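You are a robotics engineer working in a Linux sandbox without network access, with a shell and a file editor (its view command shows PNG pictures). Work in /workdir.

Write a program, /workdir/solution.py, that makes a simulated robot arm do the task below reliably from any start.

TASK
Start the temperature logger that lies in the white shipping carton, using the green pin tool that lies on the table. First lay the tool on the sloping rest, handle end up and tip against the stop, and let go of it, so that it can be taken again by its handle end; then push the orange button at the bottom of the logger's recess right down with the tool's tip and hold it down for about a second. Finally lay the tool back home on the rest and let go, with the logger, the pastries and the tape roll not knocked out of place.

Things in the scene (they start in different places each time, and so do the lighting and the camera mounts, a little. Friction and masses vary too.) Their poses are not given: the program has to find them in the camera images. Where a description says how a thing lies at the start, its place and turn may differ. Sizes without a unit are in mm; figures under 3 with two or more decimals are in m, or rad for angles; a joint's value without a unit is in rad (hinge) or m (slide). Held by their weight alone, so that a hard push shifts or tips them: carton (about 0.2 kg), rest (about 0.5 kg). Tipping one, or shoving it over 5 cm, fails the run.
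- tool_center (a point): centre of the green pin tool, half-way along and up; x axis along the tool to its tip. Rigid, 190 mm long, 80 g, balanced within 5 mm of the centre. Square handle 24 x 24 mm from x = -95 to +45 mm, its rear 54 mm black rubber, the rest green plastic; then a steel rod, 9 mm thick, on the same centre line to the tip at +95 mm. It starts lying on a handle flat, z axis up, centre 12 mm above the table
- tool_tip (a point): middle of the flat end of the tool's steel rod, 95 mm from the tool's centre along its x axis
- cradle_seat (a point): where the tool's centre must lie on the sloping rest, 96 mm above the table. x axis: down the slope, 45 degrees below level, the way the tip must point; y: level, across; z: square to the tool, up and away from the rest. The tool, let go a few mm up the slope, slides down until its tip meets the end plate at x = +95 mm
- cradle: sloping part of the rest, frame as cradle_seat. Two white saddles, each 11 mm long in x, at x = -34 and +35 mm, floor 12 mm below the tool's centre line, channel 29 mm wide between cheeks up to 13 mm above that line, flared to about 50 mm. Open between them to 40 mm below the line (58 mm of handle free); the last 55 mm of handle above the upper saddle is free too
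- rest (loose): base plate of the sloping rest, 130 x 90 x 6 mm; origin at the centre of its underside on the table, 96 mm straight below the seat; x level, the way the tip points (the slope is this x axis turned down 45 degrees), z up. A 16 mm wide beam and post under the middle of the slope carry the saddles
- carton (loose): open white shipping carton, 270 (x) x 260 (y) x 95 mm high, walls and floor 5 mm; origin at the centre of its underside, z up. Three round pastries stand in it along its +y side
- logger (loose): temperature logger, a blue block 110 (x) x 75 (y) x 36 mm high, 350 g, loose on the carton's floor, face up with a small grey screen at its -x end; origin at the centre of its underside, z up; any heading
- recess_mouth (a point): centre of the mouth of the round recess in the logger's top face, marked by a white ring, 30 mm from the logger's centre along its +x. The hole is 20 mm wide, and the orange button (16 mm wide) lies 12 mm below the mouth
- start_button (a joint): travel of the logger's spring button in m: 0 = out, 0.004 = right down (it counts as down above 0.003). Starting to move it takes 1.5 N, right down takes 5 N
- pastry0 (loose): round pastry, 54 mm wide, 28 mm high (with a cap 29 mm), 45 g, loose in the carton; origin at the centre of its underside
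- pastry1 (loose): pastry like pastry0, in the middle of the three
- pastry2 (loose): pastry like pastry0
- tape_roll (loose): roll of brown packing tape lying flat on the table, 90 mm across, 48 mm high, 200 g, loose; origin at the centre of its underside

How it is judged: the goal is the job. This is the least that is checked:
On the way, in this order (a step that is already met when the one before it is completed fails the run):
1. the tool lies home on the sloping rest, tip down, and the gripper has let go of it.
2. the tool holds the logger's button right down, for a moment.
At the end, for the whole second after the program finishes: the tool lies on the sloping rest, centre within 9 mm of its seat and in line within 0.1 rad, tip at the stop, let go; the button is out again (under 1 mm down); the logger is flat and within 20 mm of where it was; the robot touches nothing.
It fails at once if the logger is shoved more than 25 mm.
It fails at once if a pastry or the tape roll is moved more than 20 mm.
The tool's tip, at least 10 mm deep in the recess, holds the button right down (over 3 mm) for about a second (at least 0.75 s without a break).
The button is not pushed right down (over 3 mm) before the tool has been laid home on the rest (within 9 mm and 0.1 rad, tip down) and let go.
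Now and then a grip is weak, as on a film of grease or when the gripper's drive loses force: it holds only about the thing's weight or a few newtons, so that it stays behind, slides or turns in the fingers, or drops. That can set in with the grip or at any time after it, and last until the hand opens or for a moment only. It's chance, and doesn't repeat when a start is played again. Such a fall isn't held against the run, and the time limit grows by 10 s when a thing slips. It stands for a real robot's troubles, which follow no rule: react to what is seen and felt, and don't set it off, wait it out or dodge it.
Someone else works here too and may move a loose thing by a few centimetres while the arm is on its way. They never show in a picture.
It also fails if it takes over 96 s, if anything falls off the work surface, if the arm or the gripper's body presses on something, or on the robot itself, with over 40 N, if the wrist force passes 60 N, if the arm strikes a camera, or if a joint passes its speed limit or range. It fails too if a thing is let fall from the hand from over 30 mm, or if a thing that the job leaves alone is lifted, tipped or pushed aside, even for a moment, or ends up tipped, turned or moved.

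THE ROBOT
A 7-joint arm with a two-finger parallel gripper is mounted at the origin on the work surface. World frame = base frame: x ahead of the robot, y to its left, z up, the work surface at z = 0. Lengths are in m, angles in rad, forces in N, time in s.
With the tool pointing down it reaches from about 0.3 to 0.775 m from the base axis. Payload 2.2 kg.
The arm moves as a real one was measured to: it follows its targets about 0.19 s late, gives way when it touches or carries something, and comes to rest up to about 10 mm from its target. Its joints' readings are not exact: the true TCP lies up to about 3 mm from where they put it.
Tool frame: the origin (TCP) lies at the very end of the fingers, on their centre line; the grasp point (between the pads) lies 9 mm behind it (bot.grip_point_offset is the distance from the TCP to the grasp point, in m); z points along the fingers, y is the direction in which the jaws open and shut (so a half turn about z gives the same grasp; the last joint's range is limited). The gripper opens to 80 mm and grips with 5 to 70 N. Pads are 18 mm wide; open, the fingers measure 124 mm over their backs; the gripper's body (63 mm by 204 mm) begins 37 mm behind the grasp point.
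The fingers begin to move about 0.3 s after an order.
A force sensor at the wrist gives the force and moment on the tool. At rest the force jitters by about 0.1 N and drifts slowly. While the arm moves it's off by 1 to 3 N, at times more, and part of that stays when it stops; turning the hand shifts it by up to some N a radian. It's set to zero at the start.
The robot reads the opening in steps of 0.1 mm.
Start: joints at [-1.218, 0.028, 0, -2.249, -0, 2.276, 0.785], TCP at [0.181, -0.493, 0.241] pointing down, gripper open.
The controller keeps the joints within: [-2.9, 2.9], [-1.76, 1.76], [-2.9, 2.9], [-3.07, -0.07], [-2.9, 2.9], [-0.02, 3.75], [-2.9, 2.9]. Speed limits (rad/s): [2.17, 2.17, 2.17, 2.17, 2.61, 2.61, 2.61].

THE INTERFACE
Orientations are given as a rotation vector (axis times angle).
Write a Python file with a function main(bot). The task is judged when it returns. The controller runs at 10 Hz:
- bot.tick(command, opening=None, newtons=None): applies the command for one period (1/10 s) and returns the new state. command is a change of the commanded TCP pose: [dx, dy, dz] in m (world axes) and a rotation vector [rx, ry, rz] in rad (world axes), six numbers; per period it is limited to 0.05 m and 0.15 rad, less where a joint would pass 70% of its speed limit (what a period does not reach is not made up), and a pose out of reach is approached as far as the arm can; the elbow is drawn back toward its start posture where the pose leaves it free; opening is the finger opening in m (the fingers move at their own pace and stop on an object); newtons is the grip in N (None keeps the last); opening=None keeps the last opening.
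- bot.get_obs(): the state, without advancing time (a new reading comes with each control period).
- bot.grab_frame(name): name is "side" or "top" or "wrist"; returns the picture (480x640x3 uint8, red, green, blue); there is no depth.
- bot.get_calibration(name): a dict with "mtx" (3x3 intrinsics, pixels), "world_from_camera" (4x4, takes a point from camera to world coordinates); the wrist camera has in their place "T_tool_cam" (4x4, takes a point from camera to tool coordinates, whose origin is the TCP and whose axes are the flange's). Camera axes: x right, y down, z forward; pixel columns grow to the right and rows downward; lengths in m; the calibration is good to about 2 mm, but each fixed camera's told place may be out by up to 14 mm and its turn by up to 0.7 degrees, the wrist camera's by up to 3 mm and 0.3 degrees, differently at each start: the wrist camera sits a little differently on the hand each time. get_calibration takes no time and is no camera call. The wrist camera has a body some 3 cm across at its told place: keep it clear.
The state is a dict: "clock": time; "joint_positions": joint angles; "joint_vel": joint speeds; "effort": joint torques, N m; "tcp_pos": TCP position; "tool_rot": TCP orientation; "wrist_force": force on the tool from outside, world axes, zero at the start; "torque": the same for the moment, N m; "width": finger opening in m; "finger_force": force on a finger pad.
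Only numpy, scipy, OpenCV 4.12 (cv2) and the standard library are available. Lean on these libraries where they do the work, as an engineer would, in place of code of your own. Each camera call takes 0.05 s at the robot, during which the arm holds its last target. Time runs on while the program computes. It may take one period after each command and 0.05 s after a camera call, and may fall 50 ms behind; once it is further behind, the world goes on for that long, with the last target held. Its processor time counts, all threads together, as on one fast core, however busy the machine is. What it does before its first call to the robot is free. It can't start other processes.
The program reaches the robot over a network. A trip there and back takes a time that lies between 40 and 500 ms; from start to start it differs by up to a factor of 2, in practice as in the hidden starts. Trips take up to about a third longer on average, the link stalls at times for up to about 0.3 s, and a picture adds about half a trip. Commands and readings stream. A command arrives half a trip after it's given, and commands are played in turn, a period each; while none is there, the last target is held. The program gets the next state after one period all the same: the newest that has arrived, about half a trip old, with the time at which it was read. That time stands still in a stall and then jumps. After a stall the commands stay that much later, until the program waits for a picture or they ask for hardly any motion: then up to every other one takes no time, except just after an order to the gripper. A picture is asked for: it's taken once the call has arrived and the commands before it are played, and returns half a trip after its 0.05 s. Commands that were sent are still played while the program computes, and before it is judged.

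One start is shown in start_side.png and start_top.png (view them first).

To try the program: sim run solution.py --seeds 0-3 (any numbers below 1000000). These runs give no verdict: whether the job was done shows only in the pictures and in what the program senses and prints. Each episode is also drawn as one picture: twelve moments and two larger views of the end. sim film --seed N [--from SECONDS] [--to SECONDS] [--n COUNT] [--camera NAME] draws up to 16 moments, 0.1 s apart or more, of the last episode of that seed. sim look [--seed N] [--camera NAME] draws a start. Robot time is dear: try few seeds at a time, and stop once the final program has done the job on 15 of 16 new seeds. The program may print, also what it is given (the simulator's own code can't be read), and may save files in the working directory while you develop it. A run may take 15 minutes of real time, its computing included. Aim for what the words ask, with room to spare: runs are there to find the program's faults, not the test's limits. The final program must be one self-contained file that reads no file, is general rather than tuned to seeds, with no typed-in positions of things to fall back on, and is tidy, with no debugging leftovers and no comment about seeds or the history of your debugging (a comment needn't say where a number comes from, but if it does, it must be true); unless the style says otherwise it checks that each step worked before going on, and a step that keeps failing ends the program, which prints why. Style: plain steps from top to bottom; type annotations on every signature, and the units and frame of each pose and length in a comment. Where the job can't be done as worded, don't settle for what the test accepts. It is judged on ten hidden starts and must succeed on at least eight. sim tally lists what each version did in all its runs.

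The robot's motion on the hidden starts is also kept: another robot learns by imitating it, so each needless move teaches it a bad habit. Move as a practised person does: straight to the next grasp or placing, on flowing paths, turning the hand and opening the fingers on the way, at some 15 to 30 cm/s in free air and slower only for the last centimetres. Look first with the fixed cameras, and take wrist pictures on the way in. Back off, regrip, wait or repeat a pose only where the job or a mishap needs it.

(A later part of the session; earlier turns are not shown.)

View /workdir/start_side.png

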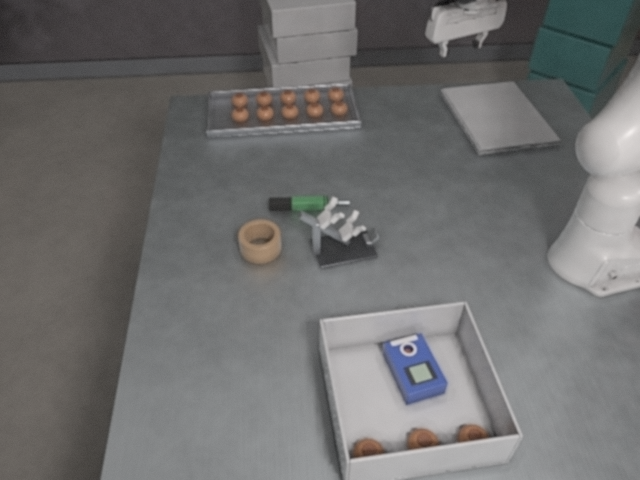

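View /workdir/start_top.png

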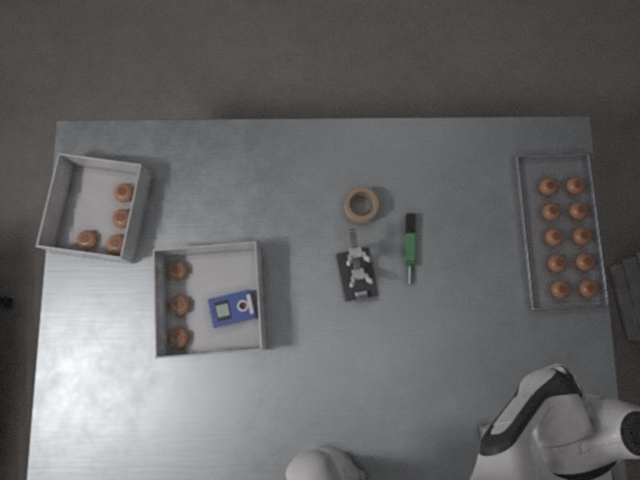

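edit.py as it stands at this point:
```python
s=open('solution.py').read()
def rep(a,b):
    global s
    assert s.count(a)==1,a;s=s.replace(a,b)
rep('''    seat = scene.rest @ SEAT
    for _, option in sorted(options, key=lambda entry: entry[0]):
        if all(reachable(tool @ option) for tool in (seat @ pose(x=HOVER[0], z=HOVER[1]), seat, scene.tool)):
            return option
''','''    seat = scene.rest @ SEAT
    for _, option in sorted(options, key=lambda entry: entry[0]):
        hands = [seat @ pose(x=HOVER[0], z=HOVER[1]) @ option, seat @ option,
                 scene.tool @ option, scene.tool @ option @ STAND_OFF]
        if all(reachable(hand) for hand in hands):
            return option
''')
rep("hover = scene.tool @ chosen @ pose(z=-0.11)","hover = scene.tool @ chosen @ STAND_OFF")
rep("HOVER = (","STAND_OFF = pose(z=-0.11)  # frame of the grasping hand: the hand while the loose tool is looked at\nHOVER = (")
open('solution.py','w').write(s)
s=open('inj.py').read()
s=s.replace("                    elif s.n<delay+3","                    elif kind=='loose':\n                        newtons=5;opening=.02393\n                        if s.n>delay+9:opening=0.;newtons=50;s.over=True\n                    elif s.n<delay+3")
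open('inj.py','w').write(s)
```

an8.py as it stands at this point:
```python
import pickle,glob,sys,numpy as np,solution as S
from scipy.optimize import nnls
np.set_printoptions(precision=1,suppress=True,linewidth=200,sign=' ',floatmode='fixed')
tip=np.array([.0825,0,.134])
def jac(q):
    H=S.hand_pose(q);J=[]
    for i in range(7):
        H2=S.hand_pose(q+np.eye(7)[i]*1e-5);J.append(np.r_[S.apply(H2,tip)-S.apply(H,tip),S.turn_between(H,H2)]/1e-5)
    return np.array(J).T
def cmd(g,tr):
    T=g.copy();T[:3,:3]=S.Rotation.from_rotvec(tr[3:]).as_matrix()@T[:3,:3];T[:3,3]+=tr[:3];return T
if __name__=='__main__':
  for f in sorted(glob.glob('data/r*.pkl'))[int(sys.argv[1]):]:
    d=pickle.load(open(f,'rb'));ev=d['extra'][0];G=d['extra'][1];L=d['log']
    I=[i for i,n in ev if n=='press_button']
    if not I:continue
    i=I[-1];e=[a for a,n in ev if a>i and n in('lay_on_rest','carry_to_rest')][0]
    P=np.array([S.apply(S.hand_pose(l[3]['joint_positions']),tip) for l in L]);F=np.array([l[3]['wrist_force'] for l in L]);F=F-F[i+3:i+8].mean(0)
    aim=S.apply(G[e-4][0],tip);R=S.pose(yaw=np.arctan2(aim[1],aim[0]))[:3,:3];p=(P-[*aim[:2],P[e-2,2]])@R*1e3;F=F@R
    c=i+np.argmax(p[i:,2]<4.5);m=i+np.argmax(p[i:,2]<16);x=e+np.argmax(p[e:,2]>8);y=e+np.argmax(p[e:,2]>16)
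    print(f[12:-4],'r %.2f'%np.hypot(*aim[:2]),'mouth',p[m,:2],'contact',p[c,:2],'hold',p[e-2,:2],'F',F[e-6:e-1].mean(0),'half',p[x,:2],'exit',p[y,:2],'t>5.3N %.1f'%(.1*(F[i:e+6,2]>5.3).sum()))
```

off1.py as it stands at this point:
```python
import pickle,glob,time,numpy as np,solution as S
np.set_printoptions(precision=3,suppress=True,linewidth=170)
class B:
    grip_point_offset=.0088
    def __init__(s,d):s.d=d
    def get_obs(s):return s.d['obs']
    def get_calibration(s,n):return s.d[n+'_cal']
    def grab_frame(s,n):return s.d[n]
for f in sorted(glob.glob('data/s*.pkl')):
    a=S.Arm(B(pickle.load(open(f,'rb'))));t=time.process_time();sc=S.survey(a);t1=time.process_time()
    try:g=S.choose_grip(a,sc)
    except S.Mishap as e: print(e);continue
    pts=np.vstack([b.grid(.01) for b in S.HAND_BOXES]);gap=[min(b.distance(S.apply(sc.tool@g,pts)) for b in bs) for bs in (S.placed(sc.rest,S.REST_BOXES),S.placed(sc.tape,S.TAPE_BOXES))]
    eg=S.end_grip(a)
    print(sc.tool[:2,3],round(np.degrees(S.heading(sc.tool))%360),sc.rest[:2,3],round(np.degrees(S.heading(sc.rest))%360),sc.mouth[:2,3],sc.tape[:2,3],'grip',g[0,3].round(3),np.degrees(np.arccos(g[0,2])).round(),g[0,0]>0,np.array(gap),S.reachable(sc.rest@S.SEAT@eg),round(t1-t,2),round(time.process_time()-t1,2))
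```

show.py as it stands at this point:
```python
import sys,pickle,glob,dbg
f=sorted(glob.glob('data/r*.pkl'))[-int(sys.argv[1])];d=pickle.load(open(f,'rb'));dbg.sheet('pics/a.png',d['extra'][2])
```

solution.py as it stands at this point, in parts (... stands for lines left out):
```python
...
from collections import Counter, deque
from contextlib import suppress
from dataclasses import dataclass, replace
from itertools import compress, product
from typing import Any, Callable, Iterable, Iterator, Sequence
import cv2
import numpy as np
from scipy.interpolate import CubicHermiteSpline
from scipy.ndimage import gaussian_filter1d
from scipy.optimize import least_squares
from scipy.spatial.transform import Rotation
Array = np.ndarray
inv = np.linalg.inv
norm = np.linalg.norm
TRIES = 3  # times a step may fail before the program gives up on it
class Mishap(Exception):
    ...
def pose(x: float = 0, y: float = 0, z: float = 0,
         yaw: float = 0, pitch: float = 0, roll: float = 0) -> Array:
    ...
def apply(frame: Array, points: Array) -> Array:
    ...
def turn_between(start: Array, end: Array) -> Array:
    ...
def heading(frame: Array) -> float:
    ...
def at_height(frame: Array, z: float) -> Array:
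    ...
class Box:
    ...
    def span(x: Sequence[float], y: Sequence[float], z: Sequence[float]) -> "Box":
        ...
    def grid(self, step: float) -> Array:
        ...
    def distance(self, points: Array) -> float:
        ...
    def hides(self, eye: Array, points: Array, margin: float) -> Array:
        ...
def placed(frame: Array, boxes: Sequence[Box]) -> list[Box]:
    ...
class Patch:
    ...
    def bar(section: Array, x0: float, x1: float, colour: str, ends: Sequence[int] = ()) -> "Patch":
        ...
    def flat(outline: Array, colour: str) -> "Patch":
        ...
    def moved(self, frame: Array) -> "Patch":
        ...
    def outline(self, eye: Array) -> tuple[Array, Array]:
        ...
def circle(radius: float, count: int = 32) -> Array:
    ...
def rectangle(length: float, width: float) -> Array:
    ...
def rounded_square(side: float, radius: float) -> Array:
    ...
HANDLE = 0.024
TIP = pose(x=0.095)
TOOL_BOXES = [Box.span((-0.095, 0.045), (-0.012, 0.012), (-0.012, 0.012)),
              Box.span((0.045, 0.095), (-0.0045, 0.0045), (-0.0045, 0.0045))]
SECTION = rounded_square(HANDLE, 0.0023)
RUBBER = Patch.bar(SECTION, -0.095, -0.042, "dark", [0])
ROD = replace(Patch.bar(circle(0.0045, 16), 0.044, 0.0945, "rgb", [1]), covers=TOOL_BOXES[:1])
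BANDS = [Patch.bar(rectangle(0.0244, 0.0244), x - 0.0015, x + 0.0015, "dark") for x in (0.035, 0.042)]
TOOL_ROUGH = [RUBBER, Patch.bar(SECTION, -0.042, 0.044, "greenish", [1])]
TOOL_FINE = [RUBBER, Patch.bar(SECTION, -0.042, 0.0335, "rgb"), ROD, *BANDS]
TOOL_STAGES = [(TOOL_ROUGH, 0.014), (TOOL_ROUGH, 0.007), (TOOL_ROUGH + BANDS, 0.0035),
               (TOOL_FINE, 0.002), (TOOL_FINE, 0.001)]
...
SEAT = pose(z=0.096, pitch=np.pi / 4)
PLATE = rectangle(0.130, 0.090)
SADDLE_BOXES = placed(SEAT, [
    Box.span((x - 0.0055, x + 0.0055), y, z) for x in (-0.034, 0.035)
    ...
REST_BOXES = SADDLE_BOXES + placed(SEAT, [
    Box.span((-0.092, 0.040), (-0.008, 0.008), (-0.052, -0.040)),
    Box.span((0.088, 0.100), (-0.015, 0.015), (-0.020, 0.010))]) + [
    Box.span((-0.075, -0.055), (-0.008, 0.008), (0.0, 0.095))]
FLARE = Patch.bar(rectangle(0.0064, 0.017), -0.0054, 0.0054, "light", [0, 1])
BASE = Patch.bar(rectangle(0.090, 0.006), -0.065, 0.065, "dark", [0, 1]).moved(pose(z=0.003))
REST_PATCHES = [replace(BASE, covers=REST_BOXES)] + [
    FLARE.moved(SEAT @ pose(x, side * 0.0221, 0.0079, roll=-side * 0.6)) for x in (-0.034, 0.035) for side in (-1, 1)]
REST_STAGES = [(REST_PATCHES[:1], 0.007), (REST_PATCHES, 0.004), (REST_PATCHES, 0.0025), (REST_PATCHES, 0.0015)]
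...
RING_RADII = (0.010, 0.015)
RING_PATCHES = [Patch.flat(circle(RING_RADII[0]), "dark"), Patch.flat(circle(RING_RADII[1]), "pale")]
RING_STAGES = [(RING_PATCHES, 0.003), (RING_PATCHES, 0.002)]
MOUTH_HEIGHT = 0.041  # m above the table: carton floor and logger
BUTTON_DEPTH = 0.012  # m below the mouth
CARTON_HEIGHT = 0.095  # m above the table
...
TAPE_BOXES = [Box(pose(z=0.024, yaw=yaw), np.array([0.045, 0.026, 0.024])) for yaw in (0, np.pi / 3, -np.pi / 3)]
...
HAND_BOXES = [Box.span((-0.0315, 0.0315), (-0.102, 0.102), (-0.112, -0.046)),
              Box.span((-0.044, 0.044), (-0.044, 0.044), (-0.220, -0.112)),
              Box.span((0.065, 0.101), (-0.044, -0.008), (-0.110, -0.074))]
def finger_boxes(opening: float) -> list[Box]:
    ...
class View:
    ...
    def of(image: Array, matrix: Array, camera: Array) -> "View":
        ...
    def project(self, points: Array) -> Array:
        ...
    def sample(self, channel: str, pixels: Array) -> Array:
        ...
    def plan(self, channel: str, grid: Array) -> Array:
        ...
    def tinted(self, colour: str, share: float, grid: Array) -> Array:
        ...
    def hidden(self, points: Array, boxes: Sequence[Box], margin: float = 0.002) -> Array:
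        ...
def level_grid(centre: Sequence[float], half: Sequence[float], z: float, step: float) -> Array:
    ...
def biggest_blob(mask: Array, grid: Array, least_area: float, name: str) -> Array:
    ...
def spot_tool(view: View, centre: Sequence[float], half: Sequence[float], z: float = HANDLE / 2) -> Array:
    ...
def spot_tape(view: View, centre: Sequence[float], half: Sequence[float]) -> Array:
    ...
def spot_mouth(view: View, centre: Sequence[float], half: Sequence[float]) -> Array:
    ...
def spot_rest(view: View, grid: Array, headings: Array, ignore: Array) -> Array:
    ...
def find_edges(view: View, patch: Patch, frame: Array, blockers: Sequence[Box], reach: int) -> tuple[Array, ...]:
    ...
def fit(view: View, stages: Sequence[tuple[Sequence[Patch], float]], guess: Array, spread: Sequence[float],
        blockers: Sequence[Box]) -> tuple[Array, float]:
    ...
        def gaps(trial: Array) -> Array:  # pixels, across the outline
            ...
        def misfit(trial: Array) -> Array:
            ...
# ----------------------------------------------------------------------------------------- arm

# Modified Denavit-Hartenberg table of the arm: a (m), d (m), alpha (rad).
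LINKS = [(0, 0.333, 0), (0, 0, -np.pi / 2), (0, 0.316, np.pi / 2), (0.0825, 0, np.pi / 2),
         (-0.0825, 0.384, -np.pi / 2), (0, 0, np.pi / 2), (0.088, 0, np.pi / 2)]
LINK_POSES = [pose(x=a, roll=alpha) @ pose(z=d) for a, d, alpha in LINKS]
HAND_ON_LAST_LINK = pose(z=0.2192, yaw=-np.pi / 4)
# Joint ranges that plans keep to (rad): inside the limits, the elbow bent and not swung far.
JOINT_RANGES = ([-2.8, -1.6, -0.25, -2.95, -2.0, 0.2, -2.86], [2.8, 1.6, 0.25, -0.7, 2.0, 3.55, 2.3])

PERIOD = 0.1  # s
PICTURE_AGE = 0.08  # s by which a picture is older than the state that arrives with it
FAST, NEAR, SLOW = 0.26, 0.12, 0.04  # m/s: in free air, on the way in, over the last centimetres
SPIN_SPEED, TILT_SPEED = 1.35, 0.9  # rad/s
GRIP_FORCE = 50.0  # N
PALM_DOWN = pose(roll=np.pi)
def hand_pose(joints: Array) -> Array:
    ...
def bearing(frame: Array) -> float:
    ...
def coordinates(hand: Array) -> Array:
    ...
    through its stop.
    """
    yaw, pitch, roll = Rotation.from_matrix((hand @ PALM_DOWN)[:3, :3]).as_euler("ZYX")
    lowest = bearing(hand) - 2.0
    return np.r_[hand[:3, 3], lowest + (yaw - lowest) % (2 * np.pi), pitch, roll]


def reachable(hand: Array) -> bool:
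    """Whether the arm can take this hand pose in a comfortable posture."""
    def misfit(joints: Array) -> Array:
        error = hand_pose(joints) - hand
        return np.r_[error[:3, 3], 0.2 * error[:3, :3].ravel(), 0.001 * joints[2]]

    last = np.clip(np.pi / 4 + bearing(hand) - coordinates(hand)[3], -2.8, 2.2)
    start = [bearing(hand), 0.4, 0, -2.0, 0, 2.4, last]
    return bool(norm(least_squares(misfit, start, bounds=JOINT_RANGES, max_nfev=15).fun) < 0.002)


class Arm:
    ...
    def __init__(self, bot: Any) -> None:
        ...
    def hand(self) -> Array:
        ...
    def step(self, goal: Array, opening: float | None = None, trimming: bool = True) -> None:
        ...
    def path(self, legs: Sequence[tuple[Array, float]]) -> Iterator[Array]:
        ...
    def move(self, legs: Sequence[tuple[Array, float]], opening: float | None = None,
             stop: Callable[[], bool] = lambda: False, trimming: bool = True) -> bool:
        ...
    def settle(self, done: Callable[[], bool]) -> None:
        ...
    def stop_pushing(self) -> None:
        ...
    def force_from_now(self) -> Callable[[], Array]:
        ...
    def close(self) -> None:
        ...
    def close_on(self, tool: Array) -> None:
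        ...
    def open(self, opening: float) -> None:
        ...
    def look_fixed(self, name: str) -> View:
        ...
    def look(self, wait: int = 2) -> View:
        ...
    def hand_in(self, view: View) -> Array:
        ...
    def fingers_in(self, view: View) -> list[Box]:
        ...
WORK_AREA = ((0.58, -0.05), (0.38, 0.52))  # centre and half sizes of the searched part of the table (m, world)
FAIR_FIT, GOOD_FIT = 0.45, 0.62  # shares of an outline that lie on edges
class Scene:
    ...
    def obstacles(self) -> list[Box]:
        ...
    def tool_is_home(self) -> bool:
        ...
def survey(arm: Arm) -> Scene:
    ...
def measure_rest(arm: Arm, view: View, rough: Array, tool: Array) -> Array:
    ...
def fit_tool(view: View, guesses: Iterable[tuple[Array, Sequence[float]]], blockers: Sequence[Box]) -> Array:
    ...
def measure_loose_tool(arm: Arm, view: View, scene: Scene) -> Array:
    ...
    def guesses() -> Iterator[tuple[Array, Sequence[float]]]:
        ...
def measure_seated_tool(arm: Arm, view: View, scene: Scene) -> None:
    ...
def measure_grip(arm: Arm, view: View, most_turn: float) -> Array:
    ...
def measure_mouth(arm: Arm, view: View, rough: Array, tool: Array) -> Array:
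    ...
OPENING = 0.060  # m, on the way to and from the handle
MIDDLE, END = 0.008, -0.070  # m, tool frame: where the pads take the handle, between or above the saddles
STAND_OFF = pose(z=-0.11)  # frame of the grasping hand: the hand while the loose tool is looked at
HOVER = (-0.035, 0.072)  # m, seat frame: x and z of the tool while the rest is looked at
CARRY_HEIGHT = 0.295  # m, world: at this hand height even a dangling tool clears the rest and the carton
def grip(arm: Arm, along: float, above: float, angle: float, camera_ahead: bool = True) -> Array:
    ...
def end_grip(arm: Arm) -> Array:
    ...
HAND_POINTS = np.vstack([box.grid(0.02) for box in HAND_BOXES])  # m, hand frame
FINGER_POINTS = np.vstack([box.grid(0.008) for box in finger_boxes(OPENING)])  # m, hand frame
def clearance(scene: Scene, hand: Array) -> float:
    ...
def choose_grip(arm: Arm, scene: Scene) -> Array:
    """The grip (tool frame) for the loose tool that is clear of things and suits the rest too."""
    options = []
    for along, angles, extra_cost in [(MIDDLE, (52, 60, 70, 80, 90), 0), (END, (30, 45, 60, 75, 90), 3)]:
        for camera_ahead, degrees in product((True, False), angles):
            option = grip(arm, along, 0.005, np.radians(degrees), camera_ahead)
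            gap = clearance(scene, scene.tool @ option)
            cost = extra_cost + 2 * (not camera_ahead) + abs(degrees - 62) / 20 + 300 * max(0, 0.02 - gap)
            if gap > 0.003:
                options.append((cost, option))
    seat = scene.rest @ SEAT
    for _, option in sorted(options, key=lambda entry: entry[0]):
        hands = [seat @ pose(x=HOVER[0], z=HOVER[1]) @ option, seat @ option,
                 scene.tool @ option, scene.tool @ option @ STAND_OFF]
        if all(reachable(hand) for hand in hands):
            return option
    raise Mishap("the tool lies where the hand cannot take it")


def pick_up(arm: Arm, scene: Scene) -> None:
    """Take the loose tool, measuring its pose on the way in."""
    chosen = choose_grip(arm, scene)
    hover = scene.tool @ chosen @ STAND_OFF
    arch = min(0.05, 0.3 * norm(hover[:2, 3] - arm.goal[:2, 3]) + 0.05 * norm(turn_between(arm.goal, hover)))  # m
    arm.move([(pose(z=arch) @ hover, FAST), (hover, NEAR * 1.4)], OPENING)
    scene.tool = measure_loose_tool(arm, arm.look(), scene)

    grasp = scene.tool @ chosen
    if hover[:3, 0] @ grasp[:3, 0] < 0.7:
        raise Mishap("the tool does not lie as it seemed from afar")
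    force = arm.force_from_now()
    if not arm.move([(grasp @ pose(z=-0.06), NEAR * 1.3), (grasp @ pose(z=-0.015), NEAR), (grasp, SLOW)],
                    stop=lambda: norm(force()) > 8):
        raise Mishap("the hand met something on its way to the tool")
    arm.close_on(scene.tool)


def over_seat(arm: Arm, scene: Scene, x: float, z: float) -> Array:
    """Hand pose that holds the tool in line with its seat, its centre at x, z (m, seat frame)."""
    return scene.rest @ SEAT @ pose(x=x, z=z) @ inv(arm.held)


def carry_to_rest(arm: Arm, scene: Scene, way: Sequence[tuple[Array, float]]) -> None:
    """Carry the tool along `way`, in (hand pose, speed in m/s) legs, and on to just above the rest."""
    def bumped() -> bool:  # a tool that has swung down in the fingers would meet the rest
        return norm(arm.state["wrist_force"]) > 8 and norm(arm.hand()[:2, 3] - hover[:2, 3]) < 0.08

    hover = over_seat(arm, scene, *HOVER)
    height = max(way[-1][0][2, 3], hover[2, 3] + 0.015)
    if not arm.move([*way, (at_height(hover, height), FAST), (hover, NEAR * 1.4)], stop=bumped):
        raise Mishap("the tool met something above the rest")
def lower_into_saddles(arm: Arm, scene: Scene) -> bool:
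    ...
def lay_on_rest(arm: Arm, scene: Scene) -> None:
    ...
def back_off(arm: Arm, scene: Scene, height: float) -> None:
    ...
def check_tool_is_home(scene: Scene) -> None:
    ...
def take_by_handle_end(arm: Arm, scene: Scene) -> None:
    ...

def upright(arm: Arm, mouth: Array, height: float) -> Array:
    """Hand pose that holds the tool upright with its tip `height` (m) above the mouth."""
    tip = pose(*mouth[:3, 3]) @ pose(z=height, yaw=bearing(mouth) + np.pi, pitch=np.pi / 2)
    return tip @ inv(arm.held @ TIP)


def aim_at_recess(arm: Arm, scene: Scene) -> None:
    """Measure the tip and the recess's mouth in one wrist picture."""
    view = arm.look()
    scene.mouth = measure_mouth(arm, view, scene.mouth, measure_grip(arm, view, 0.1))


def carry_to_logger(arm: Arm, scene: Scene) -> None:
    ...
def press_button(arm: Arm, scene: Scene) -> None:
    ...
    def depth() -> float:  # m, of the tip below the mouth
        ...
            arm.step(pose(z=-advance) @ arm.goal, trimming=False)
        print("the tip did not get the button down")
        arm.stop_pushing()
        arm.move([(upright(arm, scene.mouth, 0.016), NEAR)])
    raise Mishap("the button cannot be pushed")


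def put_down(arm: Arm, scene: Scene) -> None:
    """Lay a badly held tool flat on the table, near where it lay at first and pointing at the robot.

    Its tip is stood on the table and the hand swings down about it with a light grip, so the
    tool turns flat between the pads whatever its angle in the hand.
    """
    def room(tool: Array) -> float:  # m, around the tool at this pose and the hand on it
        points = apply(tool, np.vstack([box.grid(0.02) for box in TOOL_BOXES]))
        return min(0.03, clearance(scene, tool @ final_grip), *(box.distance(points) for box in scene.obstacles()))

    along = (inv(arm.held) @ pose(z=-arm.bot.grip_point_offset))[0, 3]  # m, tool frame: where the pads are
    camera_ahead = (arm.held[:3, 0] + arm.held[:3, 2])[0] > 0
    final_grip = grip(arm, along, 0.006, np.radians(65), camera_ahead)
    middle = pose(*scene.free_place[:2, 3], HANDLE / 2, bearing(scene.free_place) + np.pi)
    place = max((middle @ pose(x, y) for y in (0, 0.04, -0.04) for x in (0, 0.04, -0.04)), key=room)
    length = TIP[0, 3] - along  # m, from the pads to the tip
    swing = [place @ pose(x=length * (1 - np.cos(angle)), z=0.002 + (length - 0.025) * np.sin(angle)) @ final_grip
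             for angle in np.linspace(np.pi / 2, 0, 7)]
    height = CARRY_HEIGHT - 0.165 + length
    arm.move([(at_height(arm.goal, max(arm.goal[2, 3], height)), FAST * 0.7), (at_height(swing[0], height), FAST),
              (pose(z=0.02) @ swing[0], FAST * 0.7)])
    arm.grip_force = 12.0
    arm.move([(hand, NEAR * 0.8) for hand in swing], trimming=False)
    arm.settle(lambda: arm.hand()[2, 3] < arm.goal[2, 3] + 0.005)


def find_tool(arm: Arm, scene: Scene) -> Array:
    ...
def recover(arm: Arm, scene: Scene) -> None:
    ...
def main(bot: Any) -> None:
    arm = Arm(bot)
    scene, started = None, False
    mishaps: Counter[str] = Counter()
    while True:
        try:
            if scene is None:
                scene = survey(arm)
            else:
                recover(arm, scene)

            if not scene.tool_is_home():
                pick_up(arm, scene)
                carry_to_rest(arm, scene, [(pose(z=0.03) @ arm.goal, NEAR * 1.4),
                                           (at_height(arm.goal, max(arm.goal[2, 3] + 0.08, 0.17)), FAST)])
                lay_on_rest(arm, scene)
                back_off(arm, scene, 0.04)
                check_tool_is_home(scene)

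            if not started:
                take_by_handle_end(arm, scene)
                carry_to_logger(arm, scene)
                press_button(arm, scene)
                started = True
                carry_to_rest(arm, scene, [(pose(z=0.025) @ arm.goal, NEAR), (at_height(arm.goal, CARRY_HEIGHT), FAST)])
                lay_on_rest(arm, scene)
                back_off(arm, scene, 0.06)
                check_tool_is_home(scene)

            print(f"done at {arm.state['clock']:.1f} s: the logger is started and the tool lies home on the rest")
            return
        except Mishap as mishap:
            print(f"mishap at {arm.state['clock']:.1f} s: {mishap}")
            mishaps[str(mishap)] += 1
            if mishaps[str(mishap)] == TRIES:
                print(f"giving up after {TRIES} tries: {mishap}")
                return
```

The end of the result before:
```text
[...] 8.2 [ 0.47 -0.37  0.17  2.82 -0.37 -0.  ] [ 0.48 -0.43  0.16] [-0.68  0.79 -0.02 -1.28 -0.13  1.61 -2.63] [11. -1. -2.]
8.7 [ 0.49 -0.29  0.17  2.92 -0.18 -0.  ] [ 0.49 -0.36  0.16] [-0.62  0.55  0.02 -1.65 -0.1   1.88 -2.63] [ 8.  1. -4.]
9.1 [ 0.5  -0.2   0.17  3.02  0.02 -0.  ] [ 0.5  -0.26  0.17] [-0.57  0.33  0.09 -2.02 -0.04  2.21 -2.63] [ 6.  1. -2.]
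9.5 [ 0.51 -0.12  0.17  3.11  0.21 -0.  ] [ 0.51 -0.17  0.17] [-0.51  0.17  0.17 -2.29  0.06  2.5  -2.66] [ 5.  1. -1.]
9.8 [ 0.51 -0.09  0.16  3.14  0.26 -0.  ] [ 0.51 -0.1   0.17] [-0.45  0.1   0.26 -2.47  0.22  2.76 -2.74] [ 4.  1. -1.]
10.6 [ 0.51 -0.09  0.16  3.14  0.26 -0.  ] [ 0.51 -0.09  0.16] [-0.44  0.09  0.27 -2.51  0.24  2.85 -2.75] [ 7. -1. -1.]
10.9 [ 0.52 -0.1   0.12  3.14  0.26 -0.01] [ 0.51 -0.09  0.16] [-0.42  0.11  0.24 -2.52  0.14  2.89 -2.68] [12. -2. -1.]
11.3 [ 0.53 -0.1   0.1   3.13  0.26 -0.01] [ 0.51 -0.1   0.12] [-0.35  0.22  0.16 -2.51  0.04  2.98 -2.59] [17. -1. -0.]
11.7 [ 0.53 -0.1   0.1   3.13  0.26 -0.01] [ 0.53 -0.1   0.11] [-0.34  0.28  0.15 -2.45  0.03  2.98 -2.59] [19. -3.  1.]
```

```bash
cd /workdir && cat > edit.py <<'E'
s=open('solution.py').read()
def between(a,b,new):
    global s
    i=s.index(a);j=s.index(b,i) if b else len(s);s=s[:i]+new+s[j:]
def rep(a,b):
    global s
    assert s.count(a)==1,a;s=s.replace(a,b)
between('def aim_at_recess(','def put_down(','''def aim_at_recess(arm: Arm, scene: Scene) -> bool:
    """Measure the tip and the recess's mouth in one wrist picture; False if the mouth is not made out."""
    view = arm.look()
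    tool = measure_grip(arm, view, 0.1)
    try:
        scene.mouth = measure_mouth(arm, view, scene.mouth, tool)
    except Mishap as mishap:
        print(mishap)
        return False
    return True


def carry_to_logger(arm: Arm, scene: Scene) -> None:
    """Carry the tool over the carton, turning it upright, and bring its tip just above the recess."""
    hover = upright(arm, scene.mouth, 0.085)
    hover = pose(*(-0.04 * hover[:2, 3])) @ hover  # a little short of it, so that the camera sees around the ring
    arm.move([(at_height(arm.goal, CARRY_HEIGHT - 0.015), FAST), (hover, FAST)])
    for _ in range(TRIES):
        if aim_at_recess(arm, scene):
            arm.move([(upright(arm, scene.mouth, 0.06), NEAR * 1.3), (upright(arm, scene.mouth, 0.016), NEAR)])
            return
        arm.move([(arm.goal @ pose(y=0.03), NEAR)])
    raise Mishap("the recess cannot be found")


def hold_down(arm: Arm, scene: Scene, force: Callable[[], Array]) -> bool:
    """Push with the tip until the button has been right down for about a second; False if that fails.

    Under load the soft wrist lets the tip swing outwards, and so does joint friction when the hand
    turns back up. The command leans inwards against both, or the tip would drag the logger along.
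    """
    inward = -pose(yaw=bearing(scene.mouth))[:3, 0]  # unit vector, world
    push = 0.6 * inward - [0, 0, 1]  # m of command, world axes, per m of advance
    unloaded = arm.trim[:3].copy()
    last_light = arm.state["clock"]  # s: when the force was last too small to hold the button down
    held = False
    for _ in range(50):
        depth = scene.mouth[2, 3] - (arm.hand() @ arm.held @ TIP)[2, 3]  # m, of the tip below the mouth
        on_rim, sliding = force()[2] > 3 and depth < BUTTON_DEPTH / 2, depth > BUTTON_DEPTH + 0.02
        if force()[2] < 6.5:
            last_light = arm.state["clock"]
        held = arm.state["clock"] - last_light > 0.85
        if held or on_rim or sliding:
            break
        arm.trim[:3] += np.clip((9 - force()[2]) * 0.00035, -0.003, 0.003) * push
        arm.step(arm.goal, trimming=False)
    arm.trim[:3] = unloaded + 0.007 * inward
    return held


def press_button(arm: Arm, scene: Scene) -> None:
    """Lower the tip into the recess, push the button right down and hold it for about a second."""
    for _ in range(TRIES):
        aim_at_recess(arm, scene)  # if the ring is hidden now, the last measurement stands
        force = arm.force_from_now()
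        arm.move([(upright(arm, scene.mouth, 0.008), SLOW * 0.6), (upright(arm, scene.mouth, -BUTTON_DEPTH), SLOW)],
                 stop=lambda: force()[2] > 4)
        if hold_down(arm, scene, force):
            return
        print("the tip did not get the button down")
        arm.move([(upright(arm, scene.mouth, 0.016), NEAR * 0.6)])
    raise Mishap("the button cannot be pushed")


''')
between('def pick_up(','def over_seat(','''def pick_up(arm: Arm, scene: Scene) -> None:
    """Take the loose tool, measuring on the way in its pose and, if that is near, the rest's."""
    for _ in range(TRIES):
        chosen = choose_grip(arm, scene)
        hover = scene.tool @ chosen @ STAND_OFF
        arch = min(0.05, 0.3 * norm(hover[:2, 3] - arm.goal[:2, 3]) + 0.05 * norm(turn_between(arm.goal, hover)))  # m
        arm.move([(pose(z=arch) @ hover, FAST), (hover, NEAR * 1.4)], OPENING)
        view = arm.look()
        scene.tool = measure_loose_tool(arm, view, scene)
        if norm(scene.tool[:2, 3] - scene.rest[:2, 3]) < 0.19:
            with suppress(Mishap):
                scene.rest = measure_rest(arm, view, scene.rest, scene.tool)
        grasp = scene.tool @ chosen
        if hover[:3, 0] @ grasp[:3, 0] > 0.7 and clearance(scene, grasp) > 0.003:
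            break
        print("seen from close by, the tool needs another grip")
    else:
        raise Mishap("no grip suits the tool")

    force = arm.force_from_now()
    if not arm.move([(grasp @ pose(z=-0.06), NEAR * 1.3), (grasp @ pose(z=-0.015), NEAR), (grasp, SLOW)],
                    stop=lambda: norm(force()) > 8):
        raise Mishap("the hand met something on its way to the tool")
    arm.close_on(scene.tool)


''')
rep("""                carry_to_rest(arm, scene, [(pose(z=0.025) @ arm.goal, NEAR), (at_height(arm.goal, CARRY_HEIGHT), FAST)])""",
"""                carry_to_rest(arm, scene, [(pose(z=0.025) @ arm.goal, NEAR * 0.7),
                                           (at_height(arm.goal, CARRY_HEIGHT), FAST)])""")
open('solution.py','w').write(s)
E
python edit.py; cat > mc.py <<'E'
import numpy as np,solution as S,collections
rng=np.random.default_rng(1)
class A:
    class bot:grip_point_offset=.0088
C=collections.Counter();n=0
while n<250:
    rest=S.pose(rng.uniform(.39,.67),rng.uniform(-.18,-.01),0,np.radians(rng.uniform(165,195)))
    tool=S.pose(rng.uniform(.37,.65),rng.uniform(-.44,-.21),.012,np.radians(rng.uniform(90,215)))
    tape=S.pose(max(rng.uniform(.7,.78),rest[0,3]+.16),rng.uniform(-.2,-.1))
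    sc=S.Scene(tool,rest,S.pose(.55,.2,.041),tape,tool);pts=S.apply(tool,np.vstack([b.grid(.02) for b in S.TOOL_BOXES]))
    if np.hypot(*tool[:2,3])>.73 or S.Box(rest,np.array([.07,.045,.1])).distance(pts)<.04 or np.linalg.norm((tool-rest)[:2,3])<.13 or min(b.distance(pts) for b in sc.obstacles())<.03:continue
    n+=1
    try:g=S.choose_grip(A,sc);C[('mid' if g[0,3]>-.03 else 'end',bool(g[0,0]>0))]+=1
    except S.Mishap:C['none']+=1;print(tool[:2,3].round(2),round(np.degrees(S.heading(tool))%360),rest[:2,3].round(2),round(np.degrees(S.heading(rest))%360),tape[:2,3].round(2))
print(C)
E
python mc.py & sim run dev.py --seeds 7,13 > o.txt; wait; grep -v -e 'fit ' -e held -e ' open ' o.txt; python an8.py -2; sim tally | tail -2
```

```text
[ 0.59 -0.4 ] 190 [ 0.43 -0.04] 185 [ 0.72 -0.19]
[ 0.58 -0.4 ] 139 [ 0.47 -0.04] 169 [ 0.72 -0.12]
[ 0.64 -0.29] 163 [ 0.56 -0.14] 177 [ 0.72 -0.19]
[ 0.52 -0.24] 182 [ 0.59 -0.13] 186 [ 0.75 -0.15]
[ 0.61 -0.35] 153 [ 0.53 -0.14] 178 [ 0.77 -0.18]
[ 0.62 -0.24] 205 [ 0.57 -0.12] 182 [ 0.77 -0.14]
[ 0.6  -0.39] 152 [ 0.54 -0.1 ] 182 [ 0.71 -0.15]
[ 0.61 -0.36] 130 [ 0.4  -0.17] 166 [ 0.76 -0.17]
[ 0.6  -0.29] 141 [ 0.43 -0.1 ] 178 [ 0.76 -0.14]
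[ 0.59 -0.42] 170 [ 0.51 -0.15] 166 [ 0.75 -0.13]
[ 0.6  -0.41] 199 [ 0.4  -0.11] 178 [ 0.73 -0.11]
[ 0.64 -0.29] 148 [ 0.5  -0.13] 172 [ 0.75 -0.12]
[ 0.63 -0.26] 160 [ 0.55 -0.04] 181 [ 0.71 -0.15]
[ 0.37 -0.27] 184 [ 0.46 -0.16] 186 [ 0.76 -0.14]
Counter({('mid', True): 177, ('mid', False): 56, 'none': 14, ('end', False): 2, ('end', True): 1})
seed 7: ran (35.63 s, 0.88 s of it while the program computed)
  peaks (forces smoothed over 0.04 s; joint_speed as a share of its limit): {'wrist_N': 9.3, 'joint_speed': 0.65}
  printed:
    0.0 pick_up
      5.9 close_on err [-0.4 -0.4 -0.8] [0.3 0.1 0.4] F [-0.2  0.2  0.3] w 0.023738000000000002 ff 49.9 q [-0.32  0.88 -0.11 -1.55 -0.35  2.04  0.17]
    5.9 carry_to_rest
    8.4 lay_on_rest
    8.8 lower_into_saddles
       seat offset [-3.2  1.   4.5]
    11.7 back_off
    15.8 take_by_handle_end
      17.8 close_on err [-0.3 -0.4 -1.1] [-0.1  0.1  0.2] F [-0.6 -0.3  0.7] w 0.023452 ff 49.9 q [-0.25  0.21 -0.12 -2.28 -0.03  2.22 -2.46]
    18.7 carry_to_logger
    22.7 press_button
    26.2 carry_to_rest
    29.6 lay_on_rest
    30.0 lower_into_saddles
       seat offset [-6.5 -0.1  4.9]
    32.9 back_off
    done at 34.2 s: the logger is started and the tool lies home on the rest
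    /workdir/data/r1799220039.3.pkl
seed 13: ran (34.67 s, 0.92 s of it while the program computed)
  peaks (forces smoothed over 0.04 s; joint_speed as a share of its limit): {'wrist_N': 10.09, 'joint_speed': 0.63}; upsets: ['pin_tool was moved 32 mm at 1.5 s']
  printed:
    0.0 pick_up
      5.7 close_on err [-0.3 -0.1 -0.8] [ 0.1 -0.  -0. ] F [ 0.6 -0.  -0. ] w 0.023738000000000002 ff 49.6 q [-0.72  0.92 -0.01 -1.43 -0.12  2.02  0.53]
    5.7 carry_to_rest
    8.5 lay_on_rest
    8.9 lower_into_saddles
       seat offset [-5.7 -0.6  3. ]
    11.7 back_off
    15.8 take_by_handle_end
      17.8 close_on err [-0.1  0.2 -1.2] [-0.1  0.1  0.1] F [-1.3  0.1  2.1] w 0.023452 ff 50.0 q [-0.33  0.53  0.2  -1.78 -0.17  2.03 -2.39]
    18.8 carry_to_logger
    22.3 press_button
    26.0 carry_to_rest
    28.8 lay_on_rest
    29.1 lower_into_saddles
       seat offset [-6.   1.2  4.9]
    32.1 back_off
    done at 33.2 s: the logger is started and the tool lies home on the rest
    /workdir/data/r1799220038.2.pkl
seed 7 drawn, picture: /workdir/pics/film_36_7.png
seed 13 drawn, picture: /workdir/pics/film_36_13.png
2 run
0038.2 r 0.52 mouth [ 0.8 -1.0] contact [ 2.4  1.0] hold [ 3.9  1.2] F [-2.0 -0.1 10.7] half [ 2.4  3.8] exit [ 1.7  3.0] t>5.3N 1.1
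0039.3 r 0.50 mouth [ 0.9 -2.8] contact [-2.2 -4.3] hold [-1.1 -2.0] F [-1.0 -2.6  9.2] half [-2.3  5.5] exit [-2.9  6.8] t>5.3N 1.2
version 11, inj_a.py: 1 runs, on seeds 8; peak wrist force 9 N, highest fall 1 mm, largest shift of a thing to be left alone 12 mm
The program as it stands hasn't run.
```

```bash
cd /workdir && sim tally | tail -3; cat > edit.py <<'E'
s=open('solution.py').read()
def rep(a,b):
    global s
    assert s.count(a)==1,a;s=s.replace(a,b)
rep('''# Joint ranges that plans keep to (rad): inside the limits, the elbow bent and not swung far.
JOINT_RANGES = ([-2.8, -1.6, -0.25, -2.95, -2.0, 0.2, -2.86], [2.8, 1.6, 0.25, -0.7, 2.0, 3.55, 2.3])
''','''# Lowest and highest joint angles (rad) that plans keep to: the elbow bent and not swung far, or less so at need.
EASY_POSTURES = ([-2.8, -1.6, -0.25, -2.95, -2.0, 0.2, -2.86], [2.8, 1.6, 0.25, -0.7, 2.0, 3.55, 2.3])
STRETCHED_POSTURES = ([-2.8, -1.6, -0.6, -3.02, -2.0, 0.2, -2.88], [2.8, 1.6, 0.6, -0.4, 2.0, 3.65, 2.3])
''')
rep('''def reachable(hand: Array) -> bool:
    """Whether the arm can take this hand pose in a comfortable posture."""''','''def reachable(hand: Array, postures: Sequence[Sequence[float]]) -> bool:
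    """Whether the arm can take this hand pose within the given lowest and highest joint angles (rad)."""''')
rep("bounds=JOINT_RANGES","bounds=postures")
rep('''    for _, option in sorted(options, key=lambda entry: entry[0]):
        hands = [seat @ pose(x=HOVER[0], z=HOVER[1]) @ option, seat @ option,
                 scene.tool @ option, scene.tool @ option @ STAND_OFF]
        if all(reachable(hand) for hand in hands):
''','''    options.sort(key=lambda entry: entry[0])
    for postures, (_, option) in product((EASY_POSTURES, STRETCHED_POSTURES), options):
        hands = [scene.tool @ option @ STAND_OFF, seat @ option,
                 seat @ pose(x=HOVER[0], z=HOVER[1]) @ option, scene.tool @ option]
        if all(reachable(hand, postures) for hand in hands):
''')
open('solution.py','w').write(s)
E
python edit.py; sed -i 's/S.reachable(sc.rest@S.SEAT@eg)/0/' off1.py; python mc.py
```

```text
version 10, inj_c.py: 1 runs, on seeds 14; peak wrist force 9 N, highest fall 133 mm, largest shift of a thing to be left alone 5 mm
version 11, inj_a.py: 1 runs, on seeds 8; peak wrist force 9 N, highest fall 1 mm, largest shift of a thing to be left alone 12 mm
The program as it stands hasn't run.
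[ 0.52 -0.24] 182 [ 0.59 -0.13] 186 [ 0.75 -0.15]
[ 0.62 -0.24] 205 [ 0.57 -0.12] 182 [ 0.77 -0.14]
[ 0.61 -0.36] 130 [ 0.4  -0.17] 166 [ 0.76 -0.17]
[ 0.6  -0.41] 199 [ 0.4  -0.11] 178 [ 0.73 -0.11]
[ 0.37 -0.27] 184 [ 0.46 -0.16] 186 [ 0.76 -0.14]
Counter({('mid', True): 184, ('mid', False): 56, 'none': 5, ('end', True): 3, ('end', False): 2})
```

```bash
cd /workdir && cat > edit.py <<'E'
s=open('solution.py').read()
def rep(a,b):
    global s
    assert s.count(a)==1,a;s=s.replace(a,b)
rep('''    for postures, (_, option) in product((EASY_POSTURES, STRETCHED_POSTURES), options):
        hands = [scene.tool @ option @ STAND_OFF, seat @ option,''','''    demands = [(EASY_POSTURES, STAND_OFF), (STRETCHED_POSTURES, STAND_OFF), (STRETCHED_POSTURES, np.eye(4))]
    for (postures, stand_off), (_, option) in product(demands, options):
        hands = [scene.tool @ option @ stand_off, seat @ option,''')
open('solution.py','w').write(s)
E
python edit.py; cat > an11.py <<'E'
import pickle,glob,sys,numpy as np,solution as S
from an8 import jac,cmd,tip
np.set_printoptions(precision=1,suppress=True,linewidth=220,sign=' ',floatmode='fixed')
for n in sys.argv[1:]:
    d=pickle.load(open(sorted(glob.glob('data/r*.pkl'))[-int(n)],'rb'));ev=d['extra'][0];G=d['extra'][1];L=d['log']
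    i=[i for i,n in ev if n=='press_button'][-1];e=[a for a,n in ev if a>i and n in('lay_on_rest','carry_to_rest')][0]
    aim=S.apply(G[e-4][0],tip);R=S.pose(yaw=np.arctan2(aim[1],aim[0]))[:3,:3]
    for j in range(i-14,e+10):
        o=L[j][3];H=S.hand_pose(o['joint_positions']);f=lambda T:(S.apply(T,tip)-aim)@R*1e3
        print(j-i,'goal',f(G[j][0]),'cmd',f(cmd(*G[j])),'tip',f(H),'rot',np.degrees(S.turn_between(G[j][0],H)@R),'F',o['wrist_force']@R,'q',' '.join('%.3f'%x for x in o['joint_positions']))
E
python an11.py 1
```

```text
-14 goal [-25.5  -4.0  97.1] cmd [-32.9  -0.6  98.1] tip [-61.4 -32.2 101.6] rot [-1.0  4.1 -3.8] F [ 1.0  0.4 -0.8] q 0.236 -0.408 0.227 -2.736 0.132 2.771 -2.436
-13 goal [-23.7  -2.1  97.1] cmd [-30.9   1.2  98.0] tip [-48.7 -17.6 101.0] rot [-1.1  2.6 -2.3] F [ 0.3 -0.1 -1.6] q 0.268 -0.389 0.230 -2.736 0.136 2.822 -2.436
-12 goal [-23.7  -2.1  97.1] cmd [-30.5   1.2  97.8] tip [-41.1  -7.9  99.2] rot [-1.0  1.5 -1.1] F [ 0.5  1.3 -0.8] q 0.290 -0.372 0.230 -2.736 0.136 2.857 -2.436
-11 goal [-23.7  -2.1  97.1] cmd [-29.8   0.9  97.6] tip [-37.8  -3.2  97.1] rot [-1.0  1.1 -0.5] F [-1.0  0.6 -0.4] q 0.301 -0.361 0.230 -2.736 0.136 2.875 -2.436
-10 goal [-22.6  -2.1  96.0] cmd [-27.2   0.4  96.5] tip [-36.2  -2.6  95.5] rot [-0.7  1.0 -0.6] F [-0.2 -0.6 -0.8] q 0.313 -0.353 0.216 -2.736 0.136 2.885 -2.436
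-9 goal [-18.9  -1.9  92.3] cmd [-20.2   0.8  93.1] tip [-36.0  -2.7  95.6] rot [-0.7  1.0 -0.6] F [-0.1 -0.3 -0.6] q 0.314 -0.353 0.214 -2.736 0.136 2.885 -2.436
-8 goal [-12.6  -1.6  84.9] cmd [-10.6   1.4  86.1] tip [-34.7  -2.8  95.6] rot [-0.6  0.9 -0.7] F [ 0.0  0.0 -0.8] q 0.318 -0.350 0.208 -2.736 0.136 2.891 -2.436
-7 goal [-5.9 -1.3 74.7] cmd [-1.1  2.0 76.3] tip [-33.5  -2.7  95.3] rot [-0.6  0.8 -0.8] F [-0.8  0.0 -0.1] q 0.321 -0.347 0.205 -2.736 0.136 2.896 -2.436
-6 goal [-1.3 -1.2 63.2] cmd [  6.0   2.4  65.2] tip [-25.1  -1.7  91.8] rot [-0.2  0.2 -0.9] F [-0.4 -0.0 -0.3] q 0.332 -0.317 0.193 -2.727 0.136 2.929 -2.436
-5 goal [ 0.4 -1.1 51.6] cmd [  8.5   2.4  54.4] tip [-17.0  -0.3  85.1] rot [ 0.1 -0.2 -0.9] F [-0.8 -1.8 -0.2] q 0.340 -0.278 0.186 -2.716 0.136 2.962 -2.436
-4 goal [ 0.6 -1.1 41.0] cmd [  9.0   2.1  44.1] tip [-10.1   0.9  76.7] rot [ 0.4 -0.3 -0.9] F [-0.6 -0.4 -0.3] q 0.347 -0.237 0.179 -2.705 0.136 2.994 -2.436
-3 goal [ 0.6 -1.1 33.3] cmd [  8.9   1.7  36.4] tip [-4.9  1.8 67.2] rot [ 0.7 -0.4 -0.9] F [-0.6 -1.0  0.7] q 0.354 -0.198 0.171 -2.696 0.136 3.026 -2.437
-2 goal [ 0.6 -1.1 29.3] cmd [  8.8   1.2  32.5] tip [-1.5  2.2 54.8] rot [ 0.8 -0.3 -0.8] F [ 0.1 -0.7 -0.1] q 0.364 -0.154 0.162 -2.691 0.136 3.062 -2.441
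-1 goal [ 0.6 -1.1 28.2] cmd [  8.7   0.6  31.3] tip [-0.4  2.2 43.8] rot [ 0.9 -0.1 -0.7] F [-0.1 -1.1 -1.3] q 0.371 -0.120 0.154 -2.689 0.136 3.090 -2.445
0 goal [ 0.6 -1.1 28.2] cmd [ 8.7 -0.1 31.3] tip [-0.2  2.2 35.9] rot [ 0.9  0.1 -0.6] F [ 0.7  0.0 -1.5] q 0.377 -0.096 0.147 -2.688 0.136 3.109 -2.447
1 goal [ 0.6 -1.1 28.2] cmd [ 8.9 -1.0 31.3] tip [-0.1  2.1 30.6] rot [ 0.9  0.3 -0.6] F [-0.2  0.5 -0.7] q 0.382 -0.079 0.142 -2.686 0.135 3.121 -2.449
2 goal [ 0.6 -1.0 27.9] cmd [ 9.2 -2.0 31.1] tip [ 2.0 -0.6 29.4] rot [ 0.3  0.3  0.2] F [-0.0 -0.0 -0.5] q 0.384 -0.071 0.134 -2.681 0.112 3.124 -2.449
3 goal [ 0.6 -0.9 27.2] cmd [ 8.9 -2.1 30.0] tip [ 2.1 -0.8 29.5] rot [ 0.2  0.3  0.3] F [-0.5 -0.2 -0.9] q 0.384 -0.071 0.133 -2.680 0.108 3.124 -2.449
4 goal [ 0.4 -0.8 25.7] cmd [ 8.5 -2.0 28.3] tip [ 2.5 -1.5 29.7] rot [-0.1  0.3  0.7] F [-0.3 -0.1 -0.9] q 0.384 -0.071 0.132 -2.680 0.098 3.125 -2.448
5 goal [ 0.3 -0.5 23.7] cmd [ 8.0 -1.6 25.8] tip [ 3.2 -1.6 29.8] rot [-0.3  0.2  0.9] F [-0.4 -0.3 -0.8] q 0.384 -0.070 0.130 -2.680 0.084 3.128 -2.440
6 goal [ 0.2 -0.3 21.2] cmd [ 7.2 -1.2 22.9] tip [ 3.9 -1.0 29.3] rot [-0.4  0.1  0.9] F [-0.1 -0.3 -0.5] q 0.384 -0.067 0.130 -2.680 0.069 3.132 -2.428
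7 goal [ 0.1 -0.1 18.3] cmd [ 6.4 -0.9 19.8] tip [ 4.7 -0.3 27.9] rot [-0.4 -0.0  0.8] F [-0.5 -0.2 -0.6] q 0.383 -0.061 0.130 -2.680 0.049 3.140 -2.410
8 goal [ 0.0 -0.0 14.9] cmd [ 5.3 -0.9 16.4] tip [ 5.2 -0.4 25.7] rot [-0.4 -0.1  0.7] F [ 0.1  0.4 -0.8] q 0.378 -0.054 0.130 -2.681 0.028 3.149 -2.390
9 goal [  0.0   0.0  11.2] cmd [ 4.1 -0.9 12.8] tip [ 5.0 -1.4 22.7] rot [-0.4 -0.1  0.4] F [-0.4 -0.1 -0.9] q 0.370 -0.046 0.131 -2.683 0.000 3.159 -2.365
10 goal [ 0.0  0.0  7.5] cmd [ 3.0 -0.6  9.1] tip [ 4.2 -2.2 19.2] rot [-0.5 -0.1  0.2] F [-0.5 -0.2 -0.5] q 0.356 -0.038 0.137 -2.686 -0.035 3.170 -2.334
11 goal [ 0.0  0.0  4.1] cmd [ 1.9  0.0  5.8] tip [ 3.2 -2.6 15.6] rot [-0.5 -0.1  0.0] F [-0.1 -0.8 -0.0] q 0.334 -0.030 0.149 -2.689 -0.085 3.181 -2.292
12 goal [ 0.0  0.0  1.6] cmd [ 1.2  0.7  3.3] tip [ 2.2 -2.6 12.0] rot [-0.6 -0.1 -0.1] F [-0.4 -0.5 -0.1] q 0.303 -0.021 0.165 -2.690 -0.162 3.192 -2.227
13 goal [ 0.0  0.0  0.4] cmd [ 0.6  1.5  2.1] tip [ 0.9 -2.8  8.5] rot [-0.6 -0.1 -0.2] F [-0.2 -0.1  0.6] q 0.270 -0.012 0.174 -2.690 -0.275 3.202 -2.135
14 goal [ 0.0  0.0  0.0] cmd [ 0.4  2.3  1.7] tip [-1.2 -2.5  5.0] rot [-0.5 -0.1 -0.4] F [-0.2 -0.3 -0.8] q 0.250 -0.005 0.173 -2.690 -0.376 3.211 -2.048
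15 goal [ 0.0  0.0  0.0] cmd [-1.1  3.1 -1.3] tip [-2.3 -2.0  2.4] rot [-0.3 -0.0 -0.6] F [-0.1 -1.0 -0.7] q 0.244 0.002 0.171 -2.690 -0.408 3.218 -2.019
16 goal [ 0.0  0.0  0.0] cmd [-2.9  3.1 -4.3] tip [-2.1 -0.7  1.4] rot [-0.0  0.0 -0.8] F [-0.5 -0.3 -0.7] q 0.234 0.005 0.184 -2.690 -0.395 3.221 -2.025
17 goal [ 0.0  0.0  0.0] cmd [-4.7  3.1 -7.3] tip [-1.9 -1.1  0.2] rot [ 0.0 -0.1 -0.7] F [-0.8 -0.2 -0.4] q 0.259 0.010 0.156 -2.691 -0.399 3.227 -2.025
18 goal [ 0.0  0.0  0.0] cmd [ -6.5   3.1 -10.3] tip [-2.2 -4.3 -1.5] rot [-0.1 -0.2 -0.7] F [-0.5  0.3  0.7] q 0.345 0.014 0.058 -2.691 -0.424 3.235 -2.012
19 goal [ 0.0  0.0  0.0] cmd [ -8.1   3.1 -12.9] tip [-1.7 -4.5 -2.5] rot [ 0.0 -0.5 -0.7] F [-0.3  0.1  1.8] q 0.470 0.019 -0.075 -2.692 -0.452 3.248 -1.988
20 goal [ 0.0  0.0  0.0] cmd [ -9.4   3.1 -15.1] tip [-2.1 -3.9 -3.5] rot [ 0.1 -0.6 -0.7] F [-0.5 -1.4  2.5] q 0.603 0.021 -0.210 -2.695 -0.459 3.258 -1.982
21 goal [ 0.0  0.0  0.0] cmd [-10.6   3.1 -17.1] tip [-2.6 -3.2 -4.3] rot [ 0.1 -0.7 -0.6] F [-0.5 -2.1  3.3] q 0.704 0.023 -0.309 -2.699 -0.458 3.265 -1.982
22 goal [ 0.0  0.0  0.0] cmd [-11.6   3.1 -18.8] tip [-2.6 -2.6 -4.9] rot [ 0.3 -0.9 -0.8] F [-0.3 -2.6  3.7] q 0.761 0.025 -0.365 -2.703 -0.443 3.272 -1.990
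23 goal [ 0.0  0.0  0.0] cmd [-12.6   3.1 -20.4] tip [-2.7 -2.2 -5.5] rot [ 0.4 -1.0 -0.8] F [-0.1 -2.3  4.7] q 0.788 0.027 -0.387 -2.707 -0.420 3.279 -2.007
24 goal [ 0.0  0.0  0.0] cmd [-13.3   3.1 -21.6] tip [-2.1 -2.2 -5.7] rot [ 0.4 -1.2 -0.8] F [-0.5 -2.7  6.4] q 0.800 0.028 -0.394 -2.711 -0.393 3.288 -2.030
25 goal [ 0.0  0.0  0.0] cmd [-13.7   3.1 -22.2] tip [-1.9 -2.4 -5.7] rot [ 0.5 -1.4 -0.8] F [-0.6 -1.8  7.5] q 0.803 0.028 -0.395 -2.715 -0.371 3.295 -2.049
26 goal [ 0.0  0.0  0.0] cmd [-13.8   3.1 -22.4] tip [-1.8 -2.6 -5.8] rot [ 0.6 -1.6 -0.8] F [-1.4 -2.1  8.2] q 0.804 0.028 -0.394 -2.719 -0.353 3.302 -2.063
27 goal [ 0.0  0.0  0.0] cmd [-13.8   3.1 -22.4] tip [-1.7 -2.3 -5.8] rot [ 0.6 -1.7 -0.8] F [-1.1 -2.5  8.7] q 0.804 0.028 -0.391 -2.721 -0.340 3.306 -2.074
28 goal [ 0.0  0.0  0.0] cmd [-13.7   3.1 -22.2] tip [-1.5 -2.0 -5.8] rot [ 0.6 -1.8 -0.7] F [-1.2 -2.8  8.3] q 0.803 0.028 -0.386 -2.723 -0.323 3.307 -2.088
29 goal [ 0.0  0.0  0.0] cmd [-13.7   3.1 -22.2] tip [-1.3 -2.0 -5.8] rot [ 0.5 -1.8 -0.7] F [-1.3 -3.0  8.4] q 0.798 0.028 -0.378 -2.723 -0.312 3.307 -2.098
30 goal [ 0.0  0.0  0.0] cmd [-13.6   3.1 -22.1] tip [-1.2 -2.0 -5.8] rot [ 0.5 -1.8 -0.7] F [-1.4 -2.8  8.3] q 0.789 0.028 -0.366 -2.723 -0.302 3.307 -2.107
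31 goal [ 0.0  0.0  0.0] cmd [-13.6   3.1 -22.1] tip [-1.1 -2.0 -5.8] rot [ 0.5 -1.8 -0.7] F [-1.5 -2.8  8.5] q 0.778 0.028 -0.353 -2.723 -0.292 3.307 -2.115
32 goal [ 0.0  0.0  0.0] cmd [-13.5   3.1 -22.0] tip [-0.9 -2.1 -5.8] rot [ 0.5 -1.8 -0.7] F [-1.7 -2.8  8.7] q 0.768 0.028 -0.341 -2.724 -0.284 3.307 -2.122
33 goal [-0.0  0.0  0.8] cmd [-6.3  3.1  2.5] tip [-0.8 -2.1 -5.8] rot [ 0.5 -1.8 -0.7] F [-1.7 -2.7  8.8] q 0.758 0.028 -0.329 -2.724 -0.275 3.307 -2.128
34 goal [-0.0  0.0  3.6] cmd [-6.6  3.5  6.7] tip [-0.4 -2.6 -5.5] rot [ 0.5 -1.8 -0.8] F [-2.4 -0.8  4.8] q 0.754 0.027 -0.323 -2.724 -0.260 3.307 -2.140
35 goal [-0.0  0.0  9.0] cmd [-7.0  3.9 13.5] tip [ 0.2 -2.8 -3.0] rot [ 0.5 -1.7 -1.0] F [-1.4 -2.0  1.4] q 0.781 0.019 -0.333 -2.723 -0.191 3.294 -2.192
36 goal [-0.0  0.0 18.0] cmd [-7.5  4.5 23.3] tip [-1.1  1.5  0.6] rot [ 0.5 -1.1 -0.6] F [-0.3 -0.7  0.5] q 0.773 0.005 -0.309 -2.719 -0.161 3.265 -2.215
37 goal [-0.0  0.0 31.8] cmd [-7.5  4.0 37.1] tip [-2.3  5.5  4.4] rot [ 0.5 -0.5 -0.3] F [-0.9  0.5 -0.9] q 0.753 -0.010 -0.280 -2.713 -0.160 3.235 -2.215
38 goal [-0.0  0.0 51.1] cmd [-7.1  2.5 56.4] tip [-2.9  6.8 11.4] rot [ 0.5  0.1 -0.2] F [-0.8  1.1 -0.8] q 0.733 -0.032 -0.256 -2.704 -0.160 3.193 -2.215
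39 goal [-1.3 -1.3 72.9] cmd [-7.7 -0.6 78.2] tip [-2.3  6.3 21.9] rot [ 0.4  0.4 -0.1] F [-0.2 -0.9 -1.5] q 0.719 -0.060 -0.241 -2.693 -0.160 3.146 -2.218
40 goal [-6.3 -6.2 91.5] cmd [-12.1  -6.6  96.8] tip [-1.1  5.2 35.7] rot [ 0.3  0.0  0.5] F [ 0.1 -0.7 -2.3] q 0.708 -0.095 -0.229 -2.679 -0.160 3.091 -2.221
41 goal [-16.8 -16.4 102.8] cmd [-22.5 -17.5 108.2] tip [  0.0   2.9  55.1] rot [ 0.2 -1.1  1.7] F [-0.6 -1.3 -0.4] q 0.697 -0.143 -0.219 -2.661 -0.160 3.021 -2.226
42 goal [-32.3 -31.2 107.7] cmd [-37.9 -32.7 113.1] tip [-1.9 -2.2 77.7] rot [ 0.0 -2.6  3.2] F [ 1.2 -0.9 -1.3] q 0.683 -0.200 -0.211 -2.643 -0.160 2.937 -2.230
```

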